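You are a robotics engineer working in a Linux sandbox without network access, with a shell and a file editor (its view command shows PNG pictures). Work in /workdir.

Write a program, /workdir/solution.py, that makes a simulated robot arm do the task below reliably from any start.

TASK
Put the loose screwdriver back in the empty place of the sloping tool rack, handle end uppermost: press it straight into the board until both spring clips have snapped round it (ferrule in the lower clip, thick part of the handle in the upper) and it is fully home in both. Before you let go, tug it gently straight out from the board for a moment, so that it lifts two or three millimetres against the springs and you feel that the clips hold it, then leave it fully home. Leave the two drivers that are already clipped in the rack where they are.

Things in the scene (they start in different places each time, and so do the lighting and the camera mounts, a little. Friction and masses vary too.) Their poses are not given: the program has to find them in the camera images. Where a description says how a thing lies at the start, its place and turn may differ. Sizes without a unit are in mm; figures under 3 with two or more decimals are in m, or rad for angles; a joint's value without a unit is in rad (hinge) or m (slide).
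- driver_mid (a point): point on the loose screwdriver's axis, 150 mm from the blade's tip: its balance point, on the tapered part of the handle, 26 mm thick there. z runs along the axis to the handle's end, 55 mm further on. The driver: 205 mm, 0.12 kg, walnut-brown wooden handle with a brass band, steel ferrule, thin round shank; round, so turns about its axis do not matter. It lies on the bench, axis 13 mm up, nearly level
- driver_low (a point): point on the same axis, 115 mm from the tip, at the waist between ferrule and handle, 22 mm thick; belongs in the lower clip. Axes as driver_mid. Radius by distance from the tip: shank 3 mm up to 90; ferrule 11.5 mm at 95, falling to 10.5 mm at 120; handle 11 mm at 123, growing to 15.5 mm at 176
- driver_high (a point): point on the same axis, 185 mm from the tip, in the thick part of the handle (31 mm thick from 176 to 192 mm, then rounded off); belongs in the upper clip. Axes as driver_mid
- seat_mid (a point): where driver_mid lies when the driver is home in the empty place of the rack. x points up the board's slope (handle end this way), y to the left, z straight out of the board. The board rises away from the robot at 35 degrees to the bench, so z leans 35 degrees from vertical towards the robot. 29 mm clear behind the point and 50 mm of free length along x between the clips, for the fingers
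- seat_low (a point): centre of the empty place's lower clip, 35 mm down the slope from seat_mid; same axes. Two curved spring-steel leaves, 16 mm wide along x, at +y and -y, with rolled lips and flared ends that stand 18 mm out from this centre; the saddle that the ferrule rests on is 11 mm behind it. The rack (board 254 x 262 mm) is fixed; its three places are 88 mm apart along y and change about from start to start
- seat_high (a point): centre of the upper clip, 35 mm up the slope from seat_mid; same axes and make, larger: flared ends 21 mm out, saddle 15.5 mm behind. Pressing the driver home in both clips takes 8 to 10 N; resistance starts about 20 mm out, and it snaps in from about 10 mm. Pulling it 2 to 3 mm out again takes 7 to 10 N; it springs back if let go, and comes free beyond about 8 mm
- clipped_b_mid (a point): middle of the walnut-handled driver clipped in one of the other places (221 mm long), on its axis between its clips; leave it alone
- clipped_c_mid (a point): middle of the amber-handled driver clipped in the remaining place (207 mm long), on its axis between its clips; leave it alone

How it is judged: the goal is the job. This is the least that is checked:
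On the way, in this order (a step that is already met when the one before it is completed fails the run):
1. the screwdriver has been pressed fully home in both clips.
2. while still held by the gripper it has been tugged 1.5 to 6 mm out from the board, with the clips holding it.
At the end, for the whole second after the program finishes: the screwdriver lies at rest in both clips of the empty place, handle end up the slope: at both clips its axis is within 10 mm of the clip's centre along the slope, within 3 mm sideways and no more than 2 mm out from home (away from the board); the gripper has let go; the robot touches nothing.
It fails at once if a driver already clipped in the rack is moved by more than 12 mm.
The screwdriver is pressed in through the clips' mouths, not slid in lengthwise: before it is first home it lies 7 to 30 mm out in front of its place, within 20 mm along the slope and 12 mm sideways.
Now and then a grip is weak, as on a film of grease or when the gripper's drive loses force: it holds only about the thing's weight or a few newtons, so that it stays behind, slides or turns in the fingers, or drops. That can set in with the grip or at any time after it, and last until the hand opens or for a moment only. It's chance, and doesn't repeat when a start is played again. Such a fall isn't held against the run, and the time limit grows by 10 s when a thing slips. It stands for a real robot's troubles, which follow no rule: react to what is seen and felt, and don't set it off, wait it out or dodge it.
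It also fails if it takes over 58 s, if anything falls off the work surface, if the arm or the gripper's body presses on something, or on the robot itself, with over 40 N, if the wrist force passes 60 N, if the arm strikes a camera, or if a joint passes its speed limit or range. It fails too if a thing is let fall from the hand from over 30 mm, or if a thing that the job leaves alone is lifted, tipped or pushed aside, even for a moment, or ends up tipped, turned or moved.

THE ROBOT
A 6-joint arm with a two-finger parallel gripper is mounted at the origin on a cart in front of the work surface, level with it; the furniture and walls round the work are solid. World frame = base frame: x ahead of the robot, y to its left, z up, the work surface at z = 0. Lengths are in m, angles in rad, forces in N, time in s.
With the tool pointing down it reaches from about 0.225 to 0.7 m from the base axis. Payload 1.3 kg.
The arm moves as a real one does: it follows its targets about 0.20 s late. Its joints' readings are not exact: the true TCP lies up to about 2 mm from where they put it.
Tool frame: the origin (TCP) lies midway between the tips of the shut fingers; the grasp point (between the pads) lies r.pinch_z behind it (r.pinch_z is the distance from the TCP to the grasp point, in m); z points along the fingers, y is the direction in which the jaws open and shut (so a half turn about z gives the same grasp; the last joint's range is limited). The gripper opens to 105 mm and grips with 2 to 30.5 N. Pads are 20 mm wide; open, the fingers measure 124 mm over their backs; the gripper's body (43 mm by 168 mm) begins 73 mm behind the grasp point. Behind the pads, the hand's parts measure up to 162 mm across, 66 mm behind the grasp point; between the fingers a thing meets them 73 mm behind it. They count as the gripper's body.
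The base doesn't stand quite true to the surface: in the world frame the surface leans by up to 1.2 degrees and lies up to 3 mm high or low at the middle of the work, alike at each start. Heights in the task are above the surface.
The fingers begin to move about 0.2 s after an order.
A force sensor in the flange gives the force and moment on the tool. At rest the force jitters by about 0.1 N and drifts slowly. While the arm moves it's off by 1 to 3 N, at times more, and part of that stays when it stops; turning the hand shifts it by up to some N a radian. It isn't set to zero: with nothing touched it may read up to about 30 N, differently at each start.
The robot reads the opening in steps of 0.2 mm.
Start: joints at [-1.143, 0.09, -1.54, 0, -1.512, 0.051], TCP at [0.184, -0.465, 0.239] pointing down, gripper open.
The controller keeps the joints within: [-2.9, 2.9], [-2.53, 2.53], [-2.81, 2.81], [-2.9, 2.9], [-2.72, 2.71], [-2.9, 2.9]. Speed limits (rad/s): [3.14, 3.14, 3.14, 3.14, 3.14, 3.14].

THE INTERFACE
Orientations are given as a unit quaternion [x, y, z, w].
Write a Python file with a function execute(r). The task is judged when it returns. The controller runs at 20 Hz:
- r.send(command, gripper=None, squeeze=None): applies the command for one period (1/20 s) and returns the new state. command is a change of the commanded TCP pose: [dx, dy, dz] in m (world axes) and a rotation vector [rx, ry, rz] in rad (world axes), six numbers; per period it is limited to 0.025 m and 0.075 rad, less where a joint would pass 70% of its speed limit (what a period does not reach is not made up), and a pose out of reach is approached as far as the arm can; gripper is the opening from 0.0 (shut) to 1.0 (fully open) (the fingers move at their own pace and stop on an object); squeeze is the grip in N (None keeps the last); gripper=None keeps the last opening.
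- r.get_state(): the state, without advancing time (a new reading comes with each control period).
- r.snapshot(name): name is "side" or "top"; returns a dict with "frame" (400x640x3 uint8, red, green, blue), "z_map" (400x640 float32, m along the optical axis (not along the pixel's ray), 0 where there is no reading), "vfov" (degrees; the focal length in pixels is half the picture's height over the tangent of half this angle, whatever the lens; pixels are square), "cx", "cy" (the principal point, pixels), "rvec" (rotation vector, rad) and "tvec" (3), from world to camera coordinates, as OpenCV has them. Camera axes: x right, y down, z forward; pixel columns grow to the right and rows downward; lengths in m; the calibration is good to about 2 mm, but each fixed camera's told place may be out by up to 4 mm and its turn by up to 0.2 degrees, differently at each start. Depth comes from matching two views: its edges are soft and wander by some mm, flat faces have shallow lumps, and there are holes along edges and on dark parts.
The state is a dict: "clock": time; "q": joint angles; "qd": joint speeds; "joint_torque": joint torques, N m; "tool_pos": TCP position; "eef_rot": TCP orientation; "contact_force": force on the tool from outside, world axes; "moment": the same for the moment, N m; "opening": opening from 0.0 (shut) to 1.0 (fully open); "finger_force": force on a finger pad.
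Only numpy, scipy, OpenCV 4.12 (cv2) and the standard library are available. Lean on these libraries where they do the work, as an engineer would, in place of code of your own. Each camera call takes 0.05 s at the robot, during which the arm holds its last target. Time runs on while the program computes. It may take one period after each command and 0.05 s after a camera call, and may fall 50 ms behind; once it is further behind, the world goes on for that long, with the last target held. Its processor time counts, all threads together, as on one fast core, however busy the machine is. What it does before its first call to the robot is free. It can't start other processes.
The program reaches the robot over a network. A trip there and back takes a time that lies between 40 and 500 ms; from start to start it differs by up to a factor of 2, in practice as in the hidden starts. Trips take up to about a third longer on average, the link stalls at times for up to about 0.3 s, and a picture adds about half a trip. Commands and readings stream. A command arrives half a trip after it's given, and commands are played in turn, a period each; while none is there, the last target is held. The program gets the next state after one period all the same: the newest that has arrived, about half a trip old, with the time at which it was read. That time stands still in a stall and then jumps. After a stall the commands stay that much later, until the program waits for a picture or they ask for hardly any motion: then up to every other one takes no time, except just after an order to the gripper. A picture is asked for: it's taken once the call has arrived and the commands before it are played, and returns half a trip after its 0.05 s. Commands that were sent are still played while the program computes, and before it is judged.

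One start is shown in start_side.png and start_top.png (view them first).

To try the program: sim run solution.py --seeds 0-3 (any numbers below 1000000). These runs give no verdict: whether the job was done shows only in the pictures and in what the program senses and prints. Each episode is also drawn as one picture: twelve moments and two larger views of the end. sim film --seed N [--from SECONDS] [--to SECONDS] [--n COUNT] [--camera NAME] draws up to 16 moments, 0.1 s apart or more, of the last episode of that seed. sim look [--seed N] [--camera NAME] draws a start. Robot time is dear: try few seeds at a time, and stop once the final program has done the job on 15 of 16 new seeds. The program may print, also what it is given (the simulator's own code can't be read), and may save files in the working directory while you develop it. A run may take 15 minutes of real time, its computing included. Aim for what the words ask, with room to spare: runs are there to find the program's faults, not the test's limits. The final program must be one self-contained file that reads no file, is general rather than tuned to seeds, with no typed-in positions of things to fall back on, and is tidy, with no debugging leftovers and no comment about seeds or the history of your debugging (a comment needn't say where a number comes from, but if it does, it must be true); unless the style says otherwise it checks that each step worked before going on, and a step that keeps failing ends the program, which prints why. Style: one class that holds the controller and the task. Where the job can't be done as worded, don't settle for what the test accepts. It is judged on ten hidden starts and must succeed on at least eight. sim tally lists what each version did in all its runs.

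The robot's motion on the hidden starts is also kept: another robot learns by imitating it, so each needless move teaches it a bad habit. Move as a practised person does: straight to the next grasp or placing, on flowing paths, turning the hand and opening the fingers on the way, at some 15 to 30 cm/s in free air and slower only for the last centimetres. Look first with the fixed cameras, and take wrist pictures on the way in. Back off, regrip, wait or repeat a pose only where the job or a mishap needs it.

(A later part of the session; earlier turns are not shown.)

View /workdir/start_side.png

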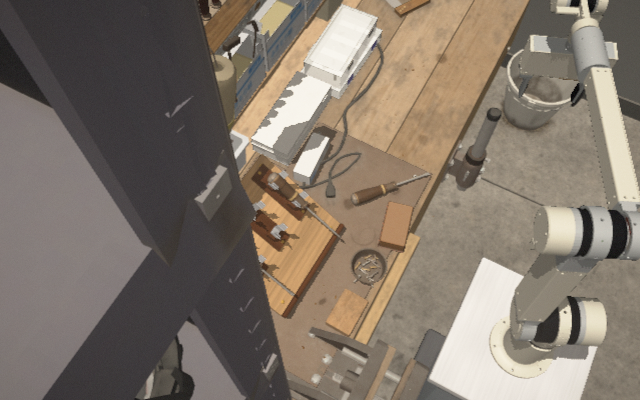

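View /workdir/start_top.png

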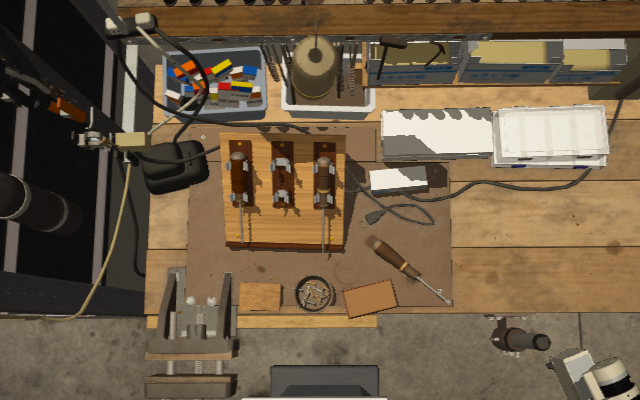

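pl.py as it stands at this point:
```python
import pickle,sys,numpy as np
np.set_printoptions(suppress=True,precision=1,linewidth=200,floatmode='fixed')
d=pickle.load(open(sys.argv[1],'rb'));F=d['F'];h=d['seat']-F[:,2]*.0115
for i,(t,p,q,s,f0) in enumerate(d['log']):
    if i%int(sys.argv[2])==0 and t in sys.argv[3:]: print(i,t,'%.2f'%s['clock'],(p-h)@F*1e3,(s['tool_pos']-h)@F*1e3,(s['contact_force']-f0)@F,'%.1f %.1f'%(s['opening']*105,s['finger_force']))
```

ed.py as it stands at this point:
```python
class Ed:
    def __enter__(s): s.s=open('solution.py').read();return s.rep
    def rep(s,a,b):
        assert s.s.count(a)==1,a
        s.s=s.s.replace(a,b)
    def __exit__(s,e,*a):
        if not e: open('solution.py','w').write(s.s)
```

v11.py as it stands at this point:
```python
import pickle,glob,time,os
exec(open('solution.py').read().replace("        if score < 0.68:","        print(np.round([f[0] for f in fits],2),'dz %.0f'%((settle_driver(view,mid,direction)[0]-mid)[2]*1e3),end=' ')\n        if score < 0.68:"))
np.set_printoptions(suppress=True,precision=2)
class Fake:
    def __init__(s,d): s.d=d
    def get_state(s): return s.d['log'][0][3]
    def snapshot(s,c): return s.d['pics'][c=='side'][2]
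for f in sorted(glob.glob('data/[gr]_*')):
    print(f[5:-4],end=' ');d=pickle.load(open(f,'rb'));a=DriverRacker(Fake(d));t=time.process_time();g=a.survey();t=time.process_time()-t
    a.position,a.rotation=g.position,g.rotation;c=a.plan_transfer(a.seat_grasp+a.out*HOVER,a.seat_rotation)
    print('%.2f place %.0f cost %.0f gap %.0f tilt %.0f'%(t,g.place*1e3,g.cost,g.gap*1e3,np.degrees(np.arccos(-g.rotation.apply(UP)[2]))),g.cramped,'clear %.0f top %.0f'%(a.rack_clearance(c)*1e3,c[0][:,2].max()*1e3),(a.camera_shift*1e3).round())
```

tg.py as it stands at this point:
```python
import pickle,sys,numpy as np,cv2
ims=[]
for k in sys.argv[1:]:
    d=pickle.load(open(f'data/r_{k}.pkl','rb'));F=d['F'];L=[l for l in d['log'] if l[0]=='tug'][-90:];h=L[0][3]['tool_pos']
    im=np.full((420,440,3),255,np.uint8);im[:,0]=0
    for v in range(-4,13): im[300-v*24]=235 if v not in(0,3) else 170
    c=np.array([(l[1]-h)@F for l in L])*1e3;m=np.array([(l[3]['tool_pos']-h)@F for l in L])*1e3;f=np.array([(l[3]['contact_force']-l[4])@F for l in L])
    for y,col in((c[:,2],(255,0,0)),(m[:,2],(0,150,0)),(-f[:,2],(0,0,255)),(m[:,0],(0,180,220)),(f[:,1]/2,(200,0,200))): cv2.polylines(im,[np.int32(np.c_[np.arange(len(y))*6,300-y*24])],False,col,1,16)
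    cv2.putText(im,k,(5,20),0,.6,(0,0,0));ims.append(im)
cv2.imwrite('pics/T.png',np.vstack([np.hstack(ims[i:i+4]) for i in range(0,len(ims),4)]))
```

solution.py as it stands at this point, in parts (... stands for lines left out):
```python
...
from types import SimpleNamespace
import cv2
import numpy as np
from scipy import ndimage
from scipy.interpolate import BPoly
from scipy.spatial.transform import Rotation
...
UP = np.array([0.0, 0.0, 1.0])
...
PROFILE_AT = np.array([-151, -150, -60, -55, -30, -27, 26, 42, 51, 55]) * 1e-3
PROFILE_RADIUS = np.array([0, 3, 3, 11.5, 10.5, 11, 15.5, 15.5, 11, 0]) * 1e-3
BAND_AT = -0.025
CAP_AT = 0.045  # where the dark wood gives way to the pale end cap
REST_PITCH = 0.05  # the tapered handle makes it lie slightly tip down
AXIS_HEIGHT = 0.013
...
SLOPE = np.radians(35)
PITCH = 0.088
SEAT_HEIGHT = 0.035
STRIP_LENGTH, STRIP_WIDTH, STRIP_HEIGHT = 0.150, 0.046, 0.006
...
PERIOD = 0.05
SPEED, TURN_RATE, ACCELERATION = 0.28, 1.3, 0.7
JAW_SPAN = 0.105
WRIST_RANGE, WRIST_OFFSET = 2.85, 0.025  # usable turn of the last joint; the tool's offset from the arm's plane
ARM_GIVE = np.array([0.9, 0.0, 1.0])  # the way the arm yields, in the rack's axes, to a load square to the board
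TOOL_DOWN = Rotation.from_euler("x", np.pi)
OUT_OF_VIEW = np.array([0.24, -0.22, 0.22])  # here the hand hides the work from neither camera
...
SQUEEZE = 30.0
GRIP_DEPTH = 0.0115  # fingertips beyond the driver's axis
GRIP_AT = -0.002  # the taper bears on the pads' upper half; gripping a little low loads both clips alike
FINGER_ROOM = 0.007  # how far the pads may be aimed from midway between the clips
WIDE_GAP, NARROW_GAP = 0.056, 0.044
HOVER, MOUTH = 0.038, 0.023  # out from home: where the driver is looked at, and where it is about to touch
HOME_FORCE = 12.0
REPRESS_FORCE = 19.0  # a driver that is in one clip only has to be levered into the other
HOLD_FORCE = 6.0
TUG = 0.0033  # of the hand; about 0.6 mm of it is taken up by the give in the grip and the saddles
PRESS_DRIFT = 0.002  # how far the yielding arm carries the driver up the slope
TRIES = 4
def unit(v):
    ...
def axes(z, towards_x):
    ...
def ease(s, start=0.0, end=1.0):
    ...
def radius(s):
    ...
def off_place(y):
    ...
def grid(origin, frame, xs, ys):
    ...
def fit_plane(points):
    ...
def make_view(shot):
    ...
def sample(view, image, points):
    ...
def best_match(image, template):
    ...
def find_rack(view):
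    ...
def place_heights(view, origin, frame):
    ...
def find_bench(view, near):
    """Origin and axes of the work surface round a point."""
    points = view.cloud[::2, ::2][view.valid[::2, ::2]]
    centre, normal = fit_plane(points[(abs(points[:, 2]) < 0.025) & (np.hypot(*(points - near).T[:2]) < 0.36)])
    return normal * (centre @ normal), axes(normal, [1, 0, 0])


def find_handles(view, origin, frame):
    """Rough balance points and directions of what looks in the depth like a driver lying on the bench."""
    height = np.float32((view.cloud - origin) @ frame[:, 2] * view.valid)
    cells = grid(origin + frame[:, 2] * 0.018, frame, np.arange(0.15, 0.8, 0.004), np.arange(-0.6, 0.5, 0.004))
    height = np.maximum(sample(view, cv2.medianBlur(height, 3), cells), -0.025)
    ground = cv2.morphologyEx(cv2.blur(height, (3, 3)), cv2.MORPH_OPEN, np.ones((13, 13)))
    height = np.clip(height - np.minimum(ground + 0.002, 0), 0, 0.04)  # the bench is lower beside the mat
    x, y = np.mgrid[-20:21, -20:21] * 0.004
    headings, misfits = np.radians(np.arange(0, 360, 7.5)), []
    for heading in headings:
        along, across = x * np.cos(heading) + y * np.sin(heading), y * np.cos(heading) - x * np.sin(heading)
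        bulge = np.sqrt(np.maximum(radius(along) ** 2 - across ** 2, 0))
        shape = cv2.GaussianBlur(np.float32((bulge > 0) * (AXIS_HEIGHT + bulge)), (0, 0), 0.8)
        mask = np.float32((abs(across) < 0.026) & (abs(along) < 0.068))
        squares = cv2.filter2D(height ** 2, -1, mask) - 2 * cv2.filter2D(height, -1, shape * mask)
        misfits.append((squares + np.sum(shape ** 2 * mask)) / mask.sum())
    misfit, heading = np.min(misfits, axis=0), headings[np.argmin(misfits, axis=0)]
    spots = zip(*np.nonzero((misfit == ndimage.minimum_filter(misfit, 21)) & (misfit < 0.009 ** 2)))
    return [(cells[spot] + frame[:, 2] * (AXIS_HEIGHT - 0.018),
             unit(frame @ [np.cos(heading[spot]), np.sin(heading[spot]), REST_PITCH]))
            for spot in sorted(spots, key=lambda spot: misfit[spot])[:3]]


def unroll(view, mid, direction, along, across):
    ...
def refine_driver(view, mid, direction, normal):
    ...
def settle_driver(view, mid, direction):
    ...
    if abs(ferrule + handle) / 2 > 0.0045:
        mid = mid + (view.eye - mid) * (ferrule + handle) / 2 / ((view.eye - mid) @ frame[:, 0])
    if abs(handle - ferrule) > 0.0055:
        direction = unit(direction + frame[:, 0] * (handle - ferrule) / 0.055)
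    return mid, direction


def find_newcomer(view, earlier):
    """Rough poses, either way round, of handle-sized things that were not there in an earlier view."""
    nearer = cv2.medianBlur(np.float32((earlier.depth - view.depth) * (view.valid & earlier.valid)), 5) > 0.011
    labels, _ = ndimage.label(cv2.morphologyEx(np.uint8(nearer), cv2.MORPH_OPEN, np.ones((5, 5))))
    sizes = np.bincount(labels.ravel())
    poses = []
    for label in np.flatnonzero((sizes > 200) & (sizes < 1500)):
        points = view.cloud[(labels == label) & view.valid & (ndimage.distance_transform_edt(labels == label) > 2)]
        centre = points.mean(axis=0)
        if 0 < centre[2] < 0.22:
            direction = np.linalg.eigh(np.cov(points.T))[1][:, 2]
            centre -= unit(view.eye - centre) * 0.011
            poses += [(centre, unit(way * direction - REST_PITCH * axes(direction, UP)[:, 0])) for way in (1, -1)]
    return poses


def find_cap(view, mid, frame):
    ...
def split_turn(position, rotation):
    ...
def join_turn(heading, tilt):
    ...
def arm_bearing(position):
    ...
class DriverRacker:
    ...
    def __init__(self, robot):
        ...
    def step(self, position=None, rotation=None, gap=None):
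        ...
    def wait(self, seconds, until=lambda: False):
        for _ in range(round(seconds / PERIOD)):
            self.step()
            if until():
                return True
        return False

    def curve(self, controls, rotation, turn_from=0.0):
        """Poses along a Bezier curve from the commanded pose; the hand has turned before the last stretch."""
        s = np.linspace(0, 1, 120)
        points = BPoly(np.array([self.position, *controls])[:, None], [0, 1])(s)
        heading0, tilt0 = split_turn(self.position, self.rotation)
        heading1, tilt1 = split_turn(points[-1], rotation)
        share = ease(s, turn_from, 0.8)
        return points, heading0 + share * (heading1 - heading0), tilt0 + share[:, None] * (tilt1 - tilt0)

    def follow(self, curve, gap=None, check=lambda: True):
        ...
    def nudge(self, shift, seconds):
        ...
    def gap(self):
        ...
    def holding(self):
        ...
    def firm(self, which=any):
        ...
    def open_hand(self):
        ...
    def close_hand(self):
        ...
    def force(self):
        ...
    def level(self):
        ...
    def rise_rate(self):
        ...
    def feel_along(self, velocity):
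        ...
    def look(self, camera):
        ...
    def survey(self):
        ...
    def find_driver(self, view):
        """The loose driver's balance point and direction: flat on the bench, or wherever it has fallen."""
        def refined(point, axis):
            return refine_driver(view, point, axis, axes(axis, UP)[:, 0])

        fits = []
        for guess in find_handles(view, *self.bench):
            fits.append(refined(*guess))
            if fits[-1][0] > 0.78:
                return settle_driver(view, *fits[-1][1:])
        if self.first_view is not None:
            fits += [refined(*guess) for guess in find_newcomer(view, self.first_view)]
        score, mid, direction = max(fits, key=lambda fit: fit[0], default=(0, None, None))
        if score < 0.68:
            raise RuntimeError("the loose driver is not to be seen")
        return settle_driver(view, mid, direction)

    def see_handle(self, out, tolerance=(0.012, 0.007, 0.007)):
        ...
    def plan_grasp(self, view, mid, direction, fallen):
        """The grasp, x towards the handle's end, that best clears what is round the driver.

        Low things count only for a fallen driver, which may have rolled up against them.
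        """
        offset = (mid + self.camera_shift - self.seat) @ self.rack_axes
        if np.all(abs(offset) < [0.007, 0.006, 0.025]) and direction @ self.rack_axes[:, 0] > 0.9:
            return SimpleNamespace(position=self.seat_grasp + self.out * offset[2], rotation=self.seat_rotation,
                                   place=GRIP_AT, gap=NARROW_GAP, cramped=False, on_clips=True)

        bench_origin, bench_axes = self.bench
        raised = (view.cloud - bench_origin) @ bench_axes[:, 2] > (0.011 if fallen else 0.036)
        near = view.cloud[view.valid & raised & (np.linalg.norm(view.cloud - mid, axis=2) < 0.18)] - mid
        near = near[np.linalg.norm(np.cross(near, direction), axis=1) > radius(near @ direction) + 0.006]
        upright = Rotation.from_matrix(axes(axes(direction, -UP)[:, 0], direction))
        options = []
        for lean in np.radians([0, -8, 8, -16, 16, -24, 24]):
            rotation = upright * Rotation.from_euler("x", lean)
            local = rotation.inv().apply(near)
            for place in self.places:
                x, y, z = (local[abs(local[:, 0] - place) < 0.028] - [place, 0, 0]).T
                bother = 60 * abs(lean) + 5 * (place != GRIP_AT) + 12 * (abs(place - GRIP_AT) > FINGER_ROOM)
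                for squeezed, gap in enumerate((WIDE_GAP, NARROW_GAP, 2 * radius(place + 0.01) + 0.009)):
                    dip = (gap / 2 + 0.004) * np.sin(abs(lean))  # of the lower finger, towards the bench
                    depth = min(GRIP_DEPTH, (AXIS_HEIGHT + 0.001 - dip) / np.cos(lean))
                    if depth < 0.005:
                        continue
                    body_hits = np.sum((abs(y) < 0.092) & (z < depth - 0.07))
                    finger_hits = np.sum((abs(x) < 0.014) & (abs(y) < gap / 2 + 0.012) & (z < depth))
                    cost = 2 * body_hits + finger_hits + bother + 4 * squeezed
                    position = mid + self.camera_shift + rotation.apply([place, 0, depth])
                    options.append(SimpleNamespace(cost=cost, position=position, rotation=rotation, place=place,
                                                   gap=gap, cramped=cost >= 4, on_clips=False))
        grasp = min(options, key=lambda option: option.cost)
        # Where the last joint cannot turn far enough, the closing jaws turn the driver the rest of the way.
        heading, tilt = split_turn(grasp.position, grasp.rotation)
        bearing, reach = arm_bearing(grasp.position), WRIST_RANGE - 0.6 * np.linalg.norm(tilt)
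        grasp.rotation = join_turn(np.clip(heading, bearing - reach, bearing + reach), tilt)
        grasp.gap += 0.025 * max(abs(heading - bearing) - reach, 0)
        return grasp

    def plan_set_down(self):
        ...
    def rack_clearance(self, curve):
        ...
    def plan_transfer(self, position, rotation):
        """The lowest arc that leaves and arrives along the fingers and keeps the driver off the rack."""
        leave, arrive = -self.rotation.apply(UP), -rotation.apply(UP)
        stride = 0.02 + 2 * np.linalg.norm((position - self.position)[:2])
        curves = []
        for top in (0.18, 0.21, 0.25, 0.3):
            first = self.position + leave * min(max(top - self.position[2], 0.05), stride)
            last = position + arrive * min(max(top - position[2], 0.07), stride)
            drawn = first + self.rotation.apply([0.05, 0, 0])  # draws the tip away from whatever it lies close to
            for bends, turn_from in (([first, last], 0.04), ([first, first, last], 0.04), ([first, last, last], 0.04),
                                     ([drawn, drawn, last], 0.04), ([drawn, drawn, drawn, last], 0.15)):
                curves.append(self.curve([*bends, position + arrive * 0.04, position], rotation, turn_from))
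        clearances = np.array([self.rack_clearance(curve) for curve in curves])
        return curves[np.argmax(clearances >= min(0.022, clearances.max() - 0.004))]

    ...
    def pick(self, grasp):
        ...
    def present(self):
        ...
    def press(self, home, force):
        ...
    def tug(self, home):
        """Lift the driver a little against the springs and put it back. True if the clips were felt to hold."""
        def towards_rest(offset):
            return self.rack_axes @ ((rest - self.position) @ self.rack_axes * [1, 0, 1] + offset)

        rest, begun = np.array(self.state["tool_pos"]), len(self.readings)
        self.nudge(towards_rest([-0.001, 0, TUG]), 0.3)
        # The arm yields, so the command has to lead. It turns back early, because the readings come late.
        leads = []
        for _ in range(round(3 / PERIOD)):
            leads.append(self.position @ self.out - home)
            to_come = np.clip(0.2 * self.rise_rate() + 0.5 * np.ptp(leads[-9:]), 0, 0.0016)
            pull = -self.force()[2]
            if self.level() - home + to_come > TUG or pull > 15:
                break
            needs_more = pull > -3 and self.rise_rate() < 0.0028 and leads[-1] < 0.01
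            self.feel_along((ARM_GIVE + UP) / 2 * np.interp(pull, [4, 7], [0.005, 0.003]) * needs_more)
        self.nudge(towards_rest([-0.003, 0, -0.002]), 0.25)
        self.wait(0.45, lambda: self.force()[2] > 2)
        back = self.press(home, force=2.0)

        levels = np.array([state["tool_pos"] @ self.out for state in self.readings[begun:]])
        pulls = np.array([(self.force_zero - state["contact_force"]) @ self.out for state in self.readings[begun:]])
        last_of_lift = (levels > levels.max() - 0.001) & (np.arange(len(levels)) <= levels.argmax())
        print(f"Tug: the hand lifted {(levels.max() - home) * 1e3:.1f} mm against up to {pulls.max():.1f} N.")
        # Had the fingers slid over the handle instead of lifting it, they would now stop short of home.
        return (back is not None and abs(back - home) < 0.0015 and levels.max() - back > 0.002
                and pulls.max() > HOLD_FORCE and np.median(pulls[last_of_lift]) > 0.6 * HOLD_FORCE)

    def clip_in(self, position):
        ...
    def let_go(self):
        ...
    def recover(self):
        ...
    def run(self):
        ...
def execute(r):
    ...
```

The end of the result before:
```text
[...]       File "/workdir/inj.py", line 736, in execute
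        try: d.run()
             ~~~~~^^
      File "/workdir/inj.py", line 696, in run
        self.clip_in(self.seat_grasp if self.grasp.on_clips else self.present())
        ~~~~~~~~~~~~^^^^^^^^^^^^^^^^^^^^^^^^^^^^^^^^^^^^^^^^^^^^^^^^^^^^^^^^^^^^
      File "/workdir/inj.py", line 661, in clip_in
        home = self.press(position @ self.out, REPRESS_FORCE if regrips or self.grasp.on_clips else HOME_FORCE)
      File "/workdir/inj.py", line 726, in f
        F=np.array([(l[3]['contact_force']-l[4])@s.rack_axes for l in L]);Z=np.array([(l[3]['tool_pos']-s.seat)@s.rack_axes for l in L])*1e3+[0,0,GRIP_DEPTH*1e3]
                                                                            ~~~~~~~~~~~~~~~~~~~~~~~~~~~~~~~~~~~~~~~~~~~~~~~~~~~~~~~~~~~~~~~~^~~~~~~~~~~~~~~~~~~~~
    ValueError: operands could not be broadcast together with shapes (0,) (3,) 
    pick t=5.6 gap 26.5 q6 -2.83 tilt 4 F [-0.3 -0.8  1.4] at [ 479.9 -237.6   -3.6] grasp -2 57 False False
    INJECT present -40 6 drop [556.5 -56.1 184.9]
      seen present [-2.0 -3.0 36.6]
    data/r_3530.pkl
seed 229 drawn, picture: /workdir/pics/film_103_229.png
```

```bash
cd /workdir; sed -i "s/if n in('press','tug'):/if L and n in('press','tug'):/" inj.py dev.part; sim run inj.py --seeds 229; sim run solution.py --seeds 300-307
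```

```text
seed 229: ran (33.78 s, 1.3 s of it while the program computed)
  peaks (forces smoothed over 0.04 s; joint_speed as a share of its limit): {'wrist_N': 2.65, 'joint_speed': 0.46}
  printed:
    pick t=5.6 gap 26.5 q6 -2.83 tilt 4 F [-0.3  0.1  1.5] at [ 479.9 -237.6   -3.6] grasp -2 57 False False
    INJECT present -40 6 drop [556.5 -56.1 184.9]
      seen present [-3.0 -3.0 34.8]
    Setback: the driver is not home in the clips.
    Setback: the loose driver is not to be seen.
    Setback: the driver had to be gripped off centre to get it out.
    pick t=32.2 gap 25.6 q6 -2.83 tilt 4 F [-0.6  0.7  0.4] at [ 478.2 -245.3   -4.7] grasp -2 56 True False
    Setback: the grip gave way on the way to the rack.
    Giving up after 4 tries: the grip gave way on the way to the rack.
    data/r_3530.pkl
seed 229 drawn, picture: /workdir/pics/film_104_229.png
1 run
seed 300: ran (17.37 s, 0.45 s of it while the program computed)
  peaks (forces smoothed over 0.04 s; joint_speed as a share of its limit): {'wrist_N': 17.9, 'joint_speed': 0.51}
  printed:
    Tug: the hand lifted 3.1 mm against up to 10.0 N.
    Let go: the driver is seen in its place, +4.5 mm along the slope.
    The driver is home in both clips, and they held when it was tugged.
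seed 301: ran (16.68 s, 0.38 s of it while the program computed)
  peaks (forces smoothed over 0.04 s; joint_speed as a share of its limit): {'wrist_N': 16.84, 'joint_speed': 0.48}
  printed:
    Tug: the hand lifted 2.5 mm against up to 10.7 N.
    Let go: the driver is seen in its place, -0.5 mm along the slope.
    The driver is home in both clips, and they held when it was tugged.
seed 302: ran (14.32 s, 0.4 s of it while the program computed)
  peaks (forces smoothed over 0.04 s; joint_speed as a share of its limit): {'wrist_N': 16.74, 'joint_speed': 0.28}
  printed:
    Tug: the hand lifted 2.8 mm against up to 12.4 N.
    Let go: the driver is seen in its place, -1.0 mm along the slope.
    The driver is home in both clips, and they held when it was tugged.
seed 303: ran (15.78 s, 0.43 s of it while the program computed)
  peaks (forces smoothed over 0.04 s; joint_speed as a share of its limit): {'wrist_N': 15.27, 'joint_speed': 0.47}
  printed:
    Tug: the hand lifted 2.7 mm against up to 11.8 N.
    Let go: the driver is seen in its place, +4.0 mm along the slope.
    The driver is home in both clips, and they held when it was tugged.
seed 304: ran (16.56 s, 0.37 s of it while the program computed)
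  peaks (forces smoothed over 0.04 s; joint_speed as a share of its limit): {'wrist_N': 15.74, 'joint_speed': 0.45}
  printed:
    Tug: the hand lifted 3.5 mm against up to 10.0 N.
    Let go: the driver is seen in its place, -0.5 mm along the slope.
    The driver is home in both clips, and they held when it was tugged.
seed 305: ran (14.45 s, 0.4 s of it while the program computed)
  peaks (forces smoothed over 0.04 s; joint_speed as a share of its limit): {'wrist_N': 17.35, 'joint_speed': 0.27}
  printed:
    Tug: the hand lifted 6.0 mm against up to 11.6 N.
    Let go: the driver is seen in its place, +0.0 mm along the slope.
    The driver is home in both clips, and they held when it was tugged.
seed 306: ran (16.56 s, 0.42 s of it while the program computed)
  peaks (forces smoothed over 0.04 s; joint_speed as a share of its limit): {'wrist_N': 14.95, 'joint_speed': 0.5}
  printed:
    Tug: the hand lifted 3.2 mm against up to 10.5 N.
    Let go: the driver is seen in its place, -1.5 mm along the slope.
    The driver is home in both clips, and they held when it was tugged.
seed 307: ran (14.97 s, 0.41 s of it while the program computed)
  peaks (forces smoothed over 0.04 s; joint_speed as a share of its limit): {'wrist_N': 19.61, 'joint_speed': 0.36}
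  printed:
    Tug: the hand lifted 3.0 mm against up to 11.4 N.
    Let go: the driver is seen in its place, -1.5 mm along the slope.
    The driver is home in both clips, and they held when it was tugged.
seed 300 drawn, picture: /workdir/pics/film_112_300.png
seed 301 drawn, picture: /workdir/pics/film_112_301.png
seed 302 drawn, picture: /workdir/pics/film_112_302.png
seed 303 drawn, picture: /workdir/pics/film_112_303.png
seed 304 drawn, picture: /workdir/pics/film_112_304.png
seed 305 drawn, picture: /workdir/pics/film_112_305.png
seed 306 drawn, picture: /workdir/pics/film_112_306.png
seed 307 drawn, picture: /workdir/pics/film_112_307.png
8 run
```

```bash
cd /workdir; cat solution.py dev.part > dev.py; sim run dev.py --seeds 305 | tee o.txt; python3 pl.py $(grep -o 'data/.*pkl' o.txt) 1 tug; cat > v14.py <<'E'
import pickle,numpy as np,cv2
d=pickle.load(open('data/r_3530.pkl','rb'));o=[cv2.resize(p['frame'][110:340,190:490,::-1],None,fx=2,fy=2,interpolation=2) for t,c,p in d['pics'] if c=='top'];o+=[o[0]*0]*(-len(o)%3)
cv2.imwrite('pics/T.png',np.vstack([np.hstack(o[i:i+3]) for i in range(0,len(o),3)]))
E
python3 v14.py; python3 pl.py data/r_3530.pkl 2 pick present | tail -22
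```

View /workdir/pics/T.png

```text
seed 305: ran (14.22 s, 0.47 s of it while the program computed)
  peaks (forces smoothed over 0.04 s; joint_speed as a share of its limit): {'wrist_N': 20.92, 'joint_speed': 0.27}
  printed:
    pick t=4.4 gap 27.2 q6 -0.53 tilt 3 F [ 0.7 -0.6  1.0] at [ 523.7 -257.6   -2.0] grasp -2 56 False False
      seen present [-1.0 -7.5 39.8]
    press t=8.6 True end [-3.0  4.6  3.1] F [-4.4  4.1 16.1] snap 7.9 maxFy 4.1 gap 27.2
    Tug: the hand lifted 4.5 mm against up to 11.4 N.
    tug t=11.3 True lift 4.49 pull 11.4 push 20.7 back 0.56 [1.6 2.7 4.3]
      seen let_go [-1.0 -0.5  0.6]
    Let go: the driver is seen in its place, -1.0 mm along the slope.
    The driver is home in both clips, and they held when it was tugged.
    data/r_8149.pkl
seed 305 drawn, picture: /workdir/pics/film_113_305.png
1 run
147 tug 8.66 [-3.1  4.8  0.1] [-2.4  4.6  3.1] [-5.2  4.1 16.9] 27.2 29.9
148 tug 8.70 [-3.3  4.8  1.4] [-2.0  4.6  3.1] [-5.0  4.2 18.6] 27.2 29.9
149 tug 8.75 [-3.5  4.8  3.0] [-1.6  4.6  3.0] [-5.2  4.1 19.7] 27.2 29.9
150 tug 8.81 [-3.8  4.8  4.7] [-1.1  4.6  3.0] [-5.3  4.2 20.6] 27.2 29.9
151 tug 8.85 [-3.9  4.8  5.9] [-0.8  4.6  2.9] [-5.8  4.0 20.7] 27.2 29.9
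152 tug 8.91 [-4.0  4.8  6.4] [-0.7  4.6  2.9] [-5.4  4.2 20.5] 27.2 29.9
153 tug 8.96 [-4.0  4.8  6.4] [-0.7  4.6  2.9] [-5.4  4.5 19.9] 27.2 29.9
154 tug 9.01 [-4.0  4.8  6.4] [-0.7  4.6  2.9] [-5.5  4.2 19.6] 27.2 29.9
155 tug 9.06 [-4.0  4.8  6.4] [-0.7  4.6  3.0] [-3.1  3.7 11.9] 27.2 29.8
156 tug 9.11 [-4.0  4.8  6.4] [-0.7  4.6  3.2] [-0.4  3.5  2.9] 27.2 29.7
157 tug 9.16 [-3.9  4.8  6.7] [-0.8  4.6  3.5] [1.6 3.0 0.0] 27.2 29.6
158 tug 9.21 [-3.9  4.8  6.7] [-1.4  4.5  4.0] [ 1.9  1.6 -3.4] 27.2 29.6
159 tug 9.25 [-3.9  4.8  6.7] [-2.5  4.5  4.1] [ 1.6  1.6 -4.2] 27.2 29.7
160 tug 9.31 [-3.9  4.8  6.7] [-3.9  4.5  4.2] [ 1.4  1.6 -5.8] 27.2 29.7
161 tug 9.36 [-3.8  4.8  6.9] [-4.7  4.5  4.3] [ 1.6  1.6 -6.3] 27.2 29.7
162 tug 9.41 [-3.7  4.8  7.0] [-5.1  4.5  4.4] [ 1.8  1.5 -6.9] 27.2 29.7
163 tug 9.46 [-3.7  4.8  7.2] [-5.3  4.5  4.5] [ 2.0  1.1 -7.3] 27.2 29.7
164 tug 9.51 [-3.6  4.8  7.3] [-5.4  4.5  4.5] [ 1.7  1.2 -7.1] 27.2 29.7
165 tug 9.56 [-3.5  4.8  7.5] [-5.4  4.5  4.5] [ 2.2  0.9 -7.7] 27.2 29.7
166 tug 9.61 [-3.5  4.8  7.6] [-5.5  4.5  4.6] [ 1.9  1.1 -7.6] 27.2 29.7
167 tug 9.66 [-3.4  4.8  7.8] [-5.6  4.5  4.6] [ 2.2  1.3 -7.7] 27.2 29.7
168 tug 9.71 [-3.3  4.8  7.9] [-5.7  4.5  4.6] [ 2.2  1.3 -7.9] 27.2 29.7
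169 tug 9.76 [-3.3  4.8  8.1] [-5.8  4.5  4.7] [ 1.8  1.2 -8.3] 27.2 29.7
170 tug 9.80 [-3.2  4.8  8.2] [-5.9  4.5  4.7] [ 1.7  1.3 -8.5] 27.2 29.7
171 tug 9.85 [-3.1  4.8  8.4] [-6.0  4.5  4.8] [ 1.8  1.3 -8.2] 27.2 29.7
172 tug 9.91 [-3.1  4.8  8.5] [-6.1  4.5  4.9] [ 1.4  1.3 -8.5] 27.2 29.7
173 tug 9.96 [-3.0  4.8  8.7] [-6.2  4.5  5.0] [ 1.5  1.1 -8.5] 27.2 29.7
174 tug 10.00 [-2.9  4.8  8.8] [-6.3  4.5  5.1] [ 1.1  1.2 -8.0] 27.2 29.7
175 tug 10.06 [-2.9  4.8  9.0] [-6.4  4.5  5.1] [ 1.4  1.2 -9.1] 27.2 29.7
176 tug 10.10 [-2.8  4.8  9.1] [-6.4  4.5  5.2] [ 1.7  1.1 -9.9] 27.2 29.7
177 tug 10.16 [-2.7  4.8  9.3] [-6.4  4.5  5.3] [  1.7   1.2 -10.1] 27.2 29.7
178 tug 10.21 [-2.7  4.8  9.4] [-6.4  4.5  5.3] [  2.0   1.1 -10.8] 27.2 29.7
179 tug 10.26 [-2.6  4.8  9.6] [-6.4  4.5  5.4] [  2.2   1.4 -10.9] 27.2 29.7
180 tug 10.31 [-2.5  4.8  9.7] [-6.4  4.5  5.5] [  2.4   1.4 -11.4] 27.2 29.6
181 tug 10.36 [-2.5  4.8  9.9] [-6.4  4.5  5.6] [ 1.6  1.6 -9.3] 27.2 29.7
182 tug 10.40 [-2.8  4.8  9.0] [-6.7  4.5  5.8] [ 0.8  1.2 -7.6] 27.2 29.7
183 tug 10.45 [-3.7  4.8  6.8] [-6.7  4.5  5.9] [ 0.6  1.5 -8.1] 27.2 29.7
184 tug 10.51 [-4.8  4.8  4.2] [-6.5  4.5  6.4] [ 0.9  1.7 -8.9] 27.2 29.7
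185 tug 10.56 [-5.6  4.8  2.0] [-6.4  4.5  6.7] [-0.6 -0.7 -6.7] 27.2 29.7
186 tug 10.61 [-6.0  4.8  1.1] [-6.3  4.5  7.1] [-0.8 -0.4 -6.0] 27.2 29.8
187 tug 10.66 [-6.0  4.8  1.1] [-5.9  4.5  7.4] [-1.1  0.0 -4.2] 27.2 29.7
188 tug 10.70 [-6.0  4.8  1.1] [-5.6  4.5  7.6] [-1.0 -0.2 -2.9] 27.2 29.7
189 tug 10.76 [-6.0  4.8  1.1] [-5.0  4.5  7.5] [-2.6 -0.2 -3.3] 27.2 29.8
190 tug 10.81 [-6.0  4.8  1.1] [-3.4  4.5  7.6] [-0.3  1.0 -3.5] 27.2 29.8
191 tug 10.86 [-6.0  4.8  1.1] [-2.3  4.5  7.3] [-0.6  1.2 -1.6] 27.2 29.7
192 tug 10.91 [-6.0  4.8  1.1] [-1.7  4.5  6.8] [0.3 1.9 0.4] 27.2 29.7
193 tug 10.95 [-6.0  4.8  1.1] [-1.6  4.5  6.2] [ 0.6  2.5 -0.1] 27.2 29.7
194 tug 11.01 [-6.0  4.8  1.1] [-2.5  4.4  5.1] [-1.2  2.0  1.2] 27.2 29.7
195 tug 11.06 [-6.0  4.8  1.1] [-2.5  4.4  4.7] [0.1 2.4 2.4] 27.2 29.7
196 tug 11.11 [-6.0  4.8  1.0] [-2.6  4.4  4.2] [ 0.8  2.5 -0.3] 27.2 29.7
197 tug 11.16 [-6.0  4.9  0.8] [-2.8  4.4  3.8] [1.0 2.4 2.0] 27.2 29.7
198 tug 11.20 [-6.0  4.9  0.7] [-2.8  4.4  3.7] [1.8 2.8 3.6] 27.2 29.7
199 tug 11.26 [-6.0  4.9  0.6] [-2.8  4.4  3.7] [1.6 2.7 4.3] 27.2 29.7
546 pick 30.26 [-140.6 -203.6  -31.2] [-134.1 -204.8  -23.5] [-1.0  8.3  1.5] 56.1 0.0
548 pick 30.36 [-142.0 -203.6  -33.0] [-136.1 -204.6  -26.1] [-1.2  8.0  1.2] 56.1 0.0
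550 pick 30.46 [-143.3 -203.5  -34.7] [-137.7 -204.4  -28.1] [-0.7  8.2  1.4] 56.1 0.0
552 pick 30.56 [-144.7 -203.5  -36.4] [-139.2 -204.3  -30.0] [-0.2  8.4  1.6] 56.1 0.0
554 pick 30.66 [-146.0 -203.4  -38.2] [-140.7 -204.2  -31.8] [0.0 8.8 1.7] 56.1 0.0
556 pick 30.76 [-147.4 -203.4  -39.9] [-142.1 -204.2  -33.6] [-0.8  8.4  1.4] 56.1 0.0
558 pick 30.85 [-148.7 -203.3  -41.6] [-143.4 -204.1  -35.2] [-0.0  8.1  1.5] 56.1 0.0
560 pick 30.96 [-150.1 -203.3  -43.4] [-144.9 -204.0  -37.1] [-0.5  8.3  1.1] 56.1 0.0
562 pick 31.06 [-151.4 -203.2  -45.1] [-146.3 -204.0  -38.9] [-0.4  8.3  0.7] 56.1 0.0
564 pick 31.16 [-152.8 -203.2  -46.9] [-147.6 -203.9  -40.6] [-0.5  8.3  1.5] 56.1 0.0
566 pick 31.25 [-154.1 -203.1  -48.6] [-148.9 -203.9  -42.2] [-0.2  8.1  0.9] 56.1 0.0
568 pick 31.36 [-155.5 -203.1  -50.3] [-150.3 -203.8  -44.1] [-0.0  8.6  1.0] 56.1 0.0
570 pick 31.46 [-156.9 -203.0  -52.1] [-151.7 -203.8  -45.8] [-0.3  8.8  1.3] 56.1 0.0
572 pick 31.56 [-157.5 -203.0  -52.9] [-153.0 -203.7  -47.5] [-0.1  0.1  0.5] 56.1 0.0
574 pick 31.66 [-157.5 -203.0  -52.9] [-154.4 -203.7  -49.3] [0.1 0.0 0.4] 56.1 0.0
576 pick 31.75 [-157.5 -203.0  -52.9] [-155.6 -203.6  -50.7] [-0.3  0.5  0.4] 56.1 0.0
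578 pick 31.86 [-157.5 -203.0  -52.9] [-156.4 -203.5  -51.6] [-0.5  0.3  0.8] 54.5 0.0
580 pick 31.96 [-157.5 -203.0  -52.9] [-156.4 -203.5  -51.9] [0.3 1.9 0.5] 37.0 1.5
582 pick 32.06 [-157.5 -203.0  -52.9] [-156.4 -203.4  -52.0] [-0.3  0.7  0.4] 25.6 29.8
584 pick 32.16 [-157.5 -203.0  -52.9] [-156.4 -203.4  -52.0] [-0.4  0.7  0.7] 25.6 29.8
586 present 32.26 [-154.3 -203.0  -48.8] [-156.3 -203.5  -52.1] [-0.3  0.5  0.4] 25.6 10.7
588 present 32.36 [-150.0 -202.9  -43.3] [-156.3 -203.4  -52.1] [-0.6  0.4  0.5] 25.6 10.3
```

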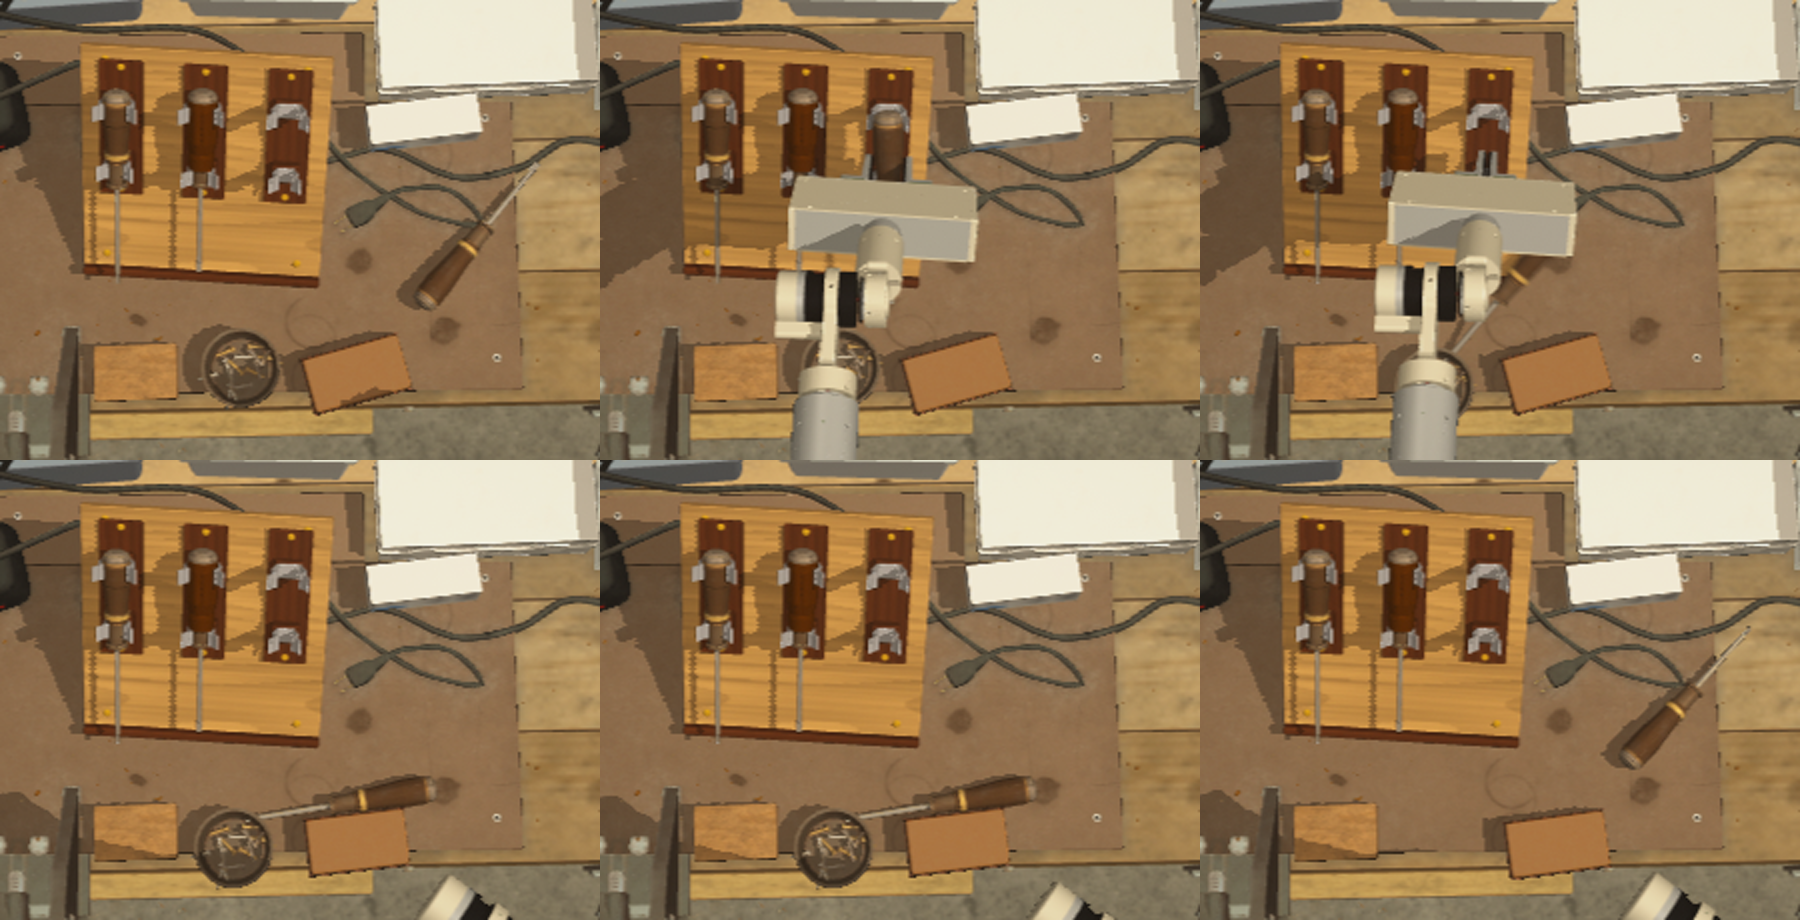

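```bash
cd /workdir; cp data/r_3530.pkl data/drop229.pkl; p=$(sim film --seed 229 --from 18.5 --to 24 --n 12 --camera side | cut -d' ' -f2); cp $p pics/S.png; cat > v15.py <<'E'
import pickle,sys
exec(open('solution.py').read())
class Fake:
    def __init__(s,d): s.d=d
    def get_state(s): return s.d['log'][0][3]
    def snapshot(s,c): return s.d['pics'][c=='side'][2]
for f in sys.argv[1:]:
  d=pickle.load(open(f,'rb'));a=DriverRacker(Fake(d));a.survey()
  for t,c,p in d['pics']:
    if t=='recover':
        v=make_view(p);print(f,[round(refine_driver(v,m,u,axes(u,UP)[:,0])[0],2) for m,u in find_handles(v,*a.bench)+find_newcomer(v,a.first_view)],end=' ')
        try: g=a.plan_grasp(v,*a.find_driver(v),True);print(g.place,g.gap,g.cost,g.cramped,np.degrees(np.arccos(-g.rotation.apply(UP)[2])))
        except RuntimeError as e: print(e)
E
python3 v15.py data/drop*.pkl
```

View /workdir/pics/S.png

```text
data/drop13.pkl [0.93, 0.54, 0.44, 0.93, 0.76] -0.002 0.044 6.0 True 2.2248654689112186
data/drop15.pkl [0.91, 0.45, 0.63, 0.91] -0.042 0.03016 27.0 True 3.4449776423434875
data/drop229.pkl [0.44, 0.63, 0.4, 0.62, 0.43] the loose driver is not to be seen
data/drop229.pkl [0.48, 0.24, 0.45, 0.59, 0.92, 0.59, 0.44] 0.03 0.056 23.0 True 1.9033591229822937
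data/drop229.pkl [0.91, 0.45, 0.56, 0.46] -0.002 0.05621393640914106 7.0 True 3.839099782818296
```

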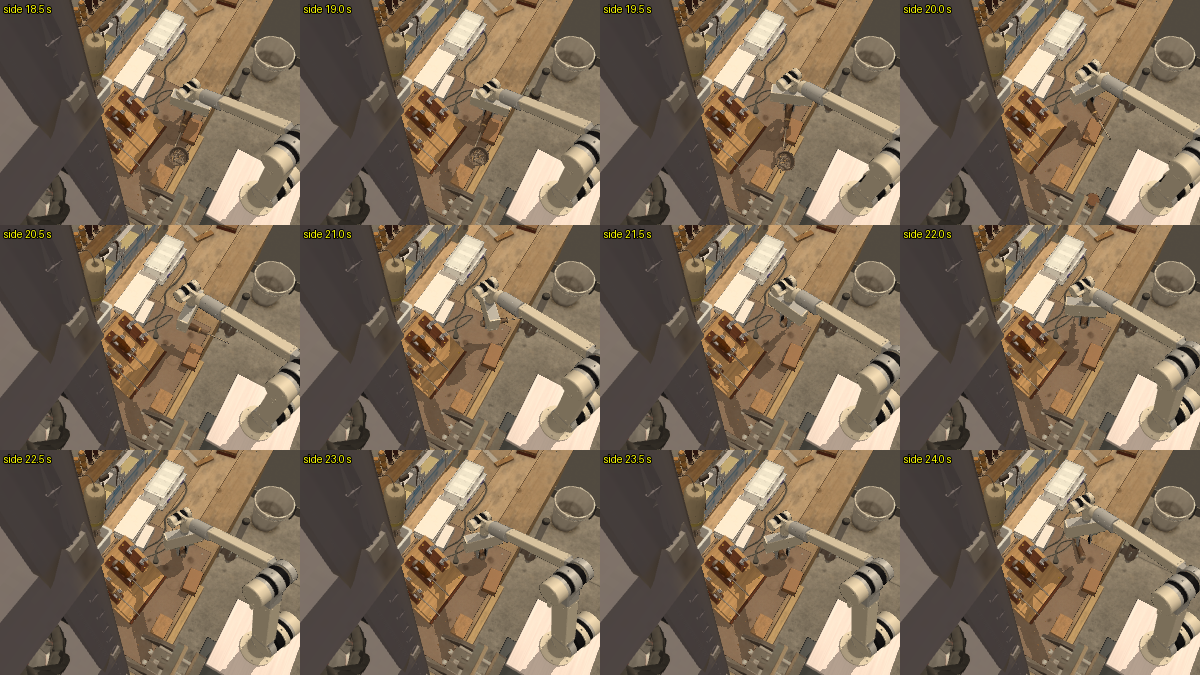

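```bash
cd /workdir; python3 - <<'E'
from ed import Ed
with Ed() as rep:
    rep('''    def curve(self, controls, rotation, turn_from=0.0):
        """Poses along a Bezier curve from the commanded pose; the hand has turned before the last stretch."""
        s = np.linspace(0, 1, 120)
        points = BPoly(np.array([self.position, *controls])[:, None], [0, 1])(s)
''','''    def curve(self, controls, rotation, turn_from=0.0, lead_in=0.0):
        """Poses along a straight lead-in and a Bezier curve; the hand has turned before the last stretch."""
        s = np.r_[0, np.linspace(0, 1, 120)]
        points = BPoly(np.array([self.position + lead_in, *controls])[:, None], [0, 1])(s)
        points[0] = self.position
''')
    rep("        stride = 0.02 + 2 * np.linalg.norm((position - self.position)[:2])\n","""        stride = 0.02 + 2 * np.linalg.norm((position - self.position)[:2])
        # A driver that may be lying against something is lifted clear of it before it is swung.
        lift = 0.045 if self.grasp.cramped and self.position[2] < 0.06 else 0.0
""")
    rep("leave * min(max(top - self.position[2], 0.05), stride)","leave * min(max(top - self.position[2], 0.05), stride + lift)")
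    rep("""                curves.append(self.curve([*bends, position + arrive * 0.04, position], rotation, turn_from))""","""                controls = [*bends, position + arrive * 0.04, position]
                curves.append(self.curve(controls, rotation, turn_from, leave * lift))""")
    rep("cramped=cost >= 4,","cramped=fallen or cost >= 4,")
    rep("def find_handles(view, origin, frame):","def find_handles(view, origin, frame, where=True):")
    rep("frame[:, 2] * view.valid)","frame[:, 2] * (view.valid & where))")
    rep('''def find_newcomer(view, earlier):
    """Rough poses, either way round, of handle-sized things that were not there in an earlier view."""
    nearer = cv2.medianBlur(np.float32((earlier.depth - view.depth) * (view.valid & earlier.valid)), 5) > 0.011
    labels, _ = ndimage.label(cv2.morphologyEx(np.uint8(nearer), cv2.MORPH_OPEN, np.ones((5, 5))))''','''def find_blobs(view, where):
    """Rough poses, either way round, of the handle-sized things in a mask, however they lie."""
    labels, _ = ndimage.label(cv2.morphologyEx(np.uint8(where), cv2.MORPH_OPEN, np.ones((5, 5))))''')
    s=open('solution.py').read();a=s.index("        def refined(");b=s.index("        if score < 0.68")
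    rep(s[a:b],'''        def guesses():
            yield from find_handles(view, *self.bench)
            if self.first_view is not None:
                both = view.valid & self.first_view.valid
                risen = cv2.medianBlur(np.float32((self.first_view.depth - view.depth) * both), 5)
                yield from find_handles(view, *self.bench, where=risen > 0.006)
                yield from find_blobs(view, risen > 0.011)

        fits = []
        for point, axis in guesses():
            fits.append(refine_driver(view, point, axis, axes(axis, UP)[:, 0]))
            if fits[-1][0] > 0.8:
                break
        score, mid, direction = max(fits, key=lambda fit: fit[0], default=(0, None, None))
''')
    rep("if self.level() - home + to_come > TUG or pull > 15:","if self.level() - home + to_come > TUG - np.interp(pull, [9, 10], [0, 0.0004]) or pull > 15:")
    rep("-0.002]), 0.25)","-0.002]), 0.15)")
    rep("TRIES = 4","TRIES = 5")
E
awk 'length>120{print FILENAME": "FNR}' solution.py
sed -i 's/+find_newcomer(v,a.first_view)//' v15.py; python3 v15.py data/drop*.pkl;  OMP_NUM_THREADS=1 python3 v11.py | grep -c place
cat solution.py dev.part inj.part > inj.py; cat >> inj.py <<'E'
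PLAN={'8149':('none',0,0,''),'3530':('present',-40,6,'drop')}
E
for s in 229 305; do sim run inj.py --seeds $s | grep -v -e "^. run"; done
python3 - <<'E'
import pickle,numpy as np,cv2
o=[]
for k in '3530 8149 5980 3640 6498 8342 6087 6345 6058 4234 4112 3675'.split():
    d=pickle.load(open(f'data/r_{k}.pkl','rb'));a,b=d['pics'][0][2]['frame'],d['pics'][-1][2]['frame']
    im=b[...,::-1].copy();m=cv2.absdiff(a,b).max(2)>30;im[m]=im[m]//2+np.uint8([120,0,120]);o.append(cv2.resize(im[110:340,190:490],None,fx=1.5,fy=1.5))
cv2.imwrite('pics/T.png',np.vstack([np.hstack(o[i:i+4]) for i in(0,4,8)]))
E
```

View /workdir/pics/T.png

```text
data/drop13.pkl [0.93, 0.54, 0.44] -0.002 0.044 6.0 True 2.2248654689112186
data/drop15.pkl [0.91, 0.45] -0.042 0.03016 27.0 True 3.4449776423434875
data/drop229.pkl [0.44] 0.03 0.056 23.0 True 1.8009868499582118
data/drop229.pkl [0.48, 0.24, 0.45] 0.03 0.056 26.0 True 1.8009868347903497
data/drop229.pkl [0.91, 0.45] -0.002 0.05621393640914106 7.0 True 3.839099782818296
0
seed 229: ran (41.17 s, 1.09 s of it while the program computed)
  peaks (forces smoothed over 0.04 s; joint_speed as a share of its limit): {'wrist_N': 18.94, 'joint_speed': 0.46}
  printed:
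    pick t=5.6 gap 26.5 q6 -2.83 tilt 4 F [-0.4 -0.0  1.4] at [ 479.9 -237.6   -3.6] grasp -2 57 False False
    INJECT present -40 6 drop [556.0 -56.4 185.5]
      seen present [-3.0 -3.0 33.9]
    Setback: the driver is not home in the clips.
    Setback: the driver had to be gripped off centre to get it out.
    pick t=30.7 gap 27.0 q6 -2.82 tilt 4 F [-0.1 -0.1 -0.2] at [ 481.3 -240.8   -4.6] grasp -2 56 True False
      seen present [-0.5 -4.0 42.8]
    press t=36.1 True end [-4.1  2.0 -1.5] F [-4.7 -0.1 15.8] snap 9.0 maxFy 1.9 gap 27.0
    Tug: the hand lifted 2.5 mm against up to 11.4 N.
    tug t=38.3 True lift 2.53 pull 11.4 push 18.9 back 0.31 [-2.4 -0.1  3.8]
      seen let_go [-3.0 -1.0  1.5]
    Let go: the driver is seen in its place, -3.0 mm along the slope.
    The driver is home in both clips, and they held when it was tugged.
    data/r_3530.pkl
seed 229 drawn, picture: /workdir/pics/film_114_229.png
seed 305: ran (14.06 s, 0.36 s of it while the program computed)
  peaks (forces smoothed over 0.04 s; joint_speed as a share of its limit): {'wrist_N': 17.36, 'joint_speed': 0.27}
  printed:
    pick t=4.3 gap 27.2 q6 -0.53 tilt 3 F [0.1 0.4 0.8] at [ 523.7 -257.6   -2.0] grasp -2 56 False False
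      seen present [-1.5 -7.0 38.2]
    press t=8.6 True end [-2.9  4.3  3.2] F [-3.7  4.3 12.6] snap 8.4 maxFy 4.9 gap 27.2
    Tug: the hand lifted 2.9 mm against up to 11.6 N.
    tug t=11.1 True lift 2.91 pull 11.6 push 17.4 back 0.55 [0.2 3.6 3.6]
      seen let_go [-1.0 -0.5  0.3]
    Let go: the driver is seen in its place, -1.0 mm along the slope.
    The driver is home in both clips, and they held when it was tugged.
    data/r_8149.pkl
seed 305 drawn, picture: /workdir/pics/film_115_305.png
Traceback (most recent call last):
  File "/workdir/v11.py", line 10, in <module>
    a.position,a.rotation=g.position,g.rotation;c=a.plan_transfer(a.seat_grasp+a.out*HOVER,a.seat_rotation)
                                                  ~~~~~~~~~~~~~~~^^^^^^^^^^^^^^^^^^^^^^^^^^^^^^^^^^^^^^^^^^
  File "<string>", line 561, in plan_transfer
AttributeError: 'NoneType' object has no attribute 'cramped'
```

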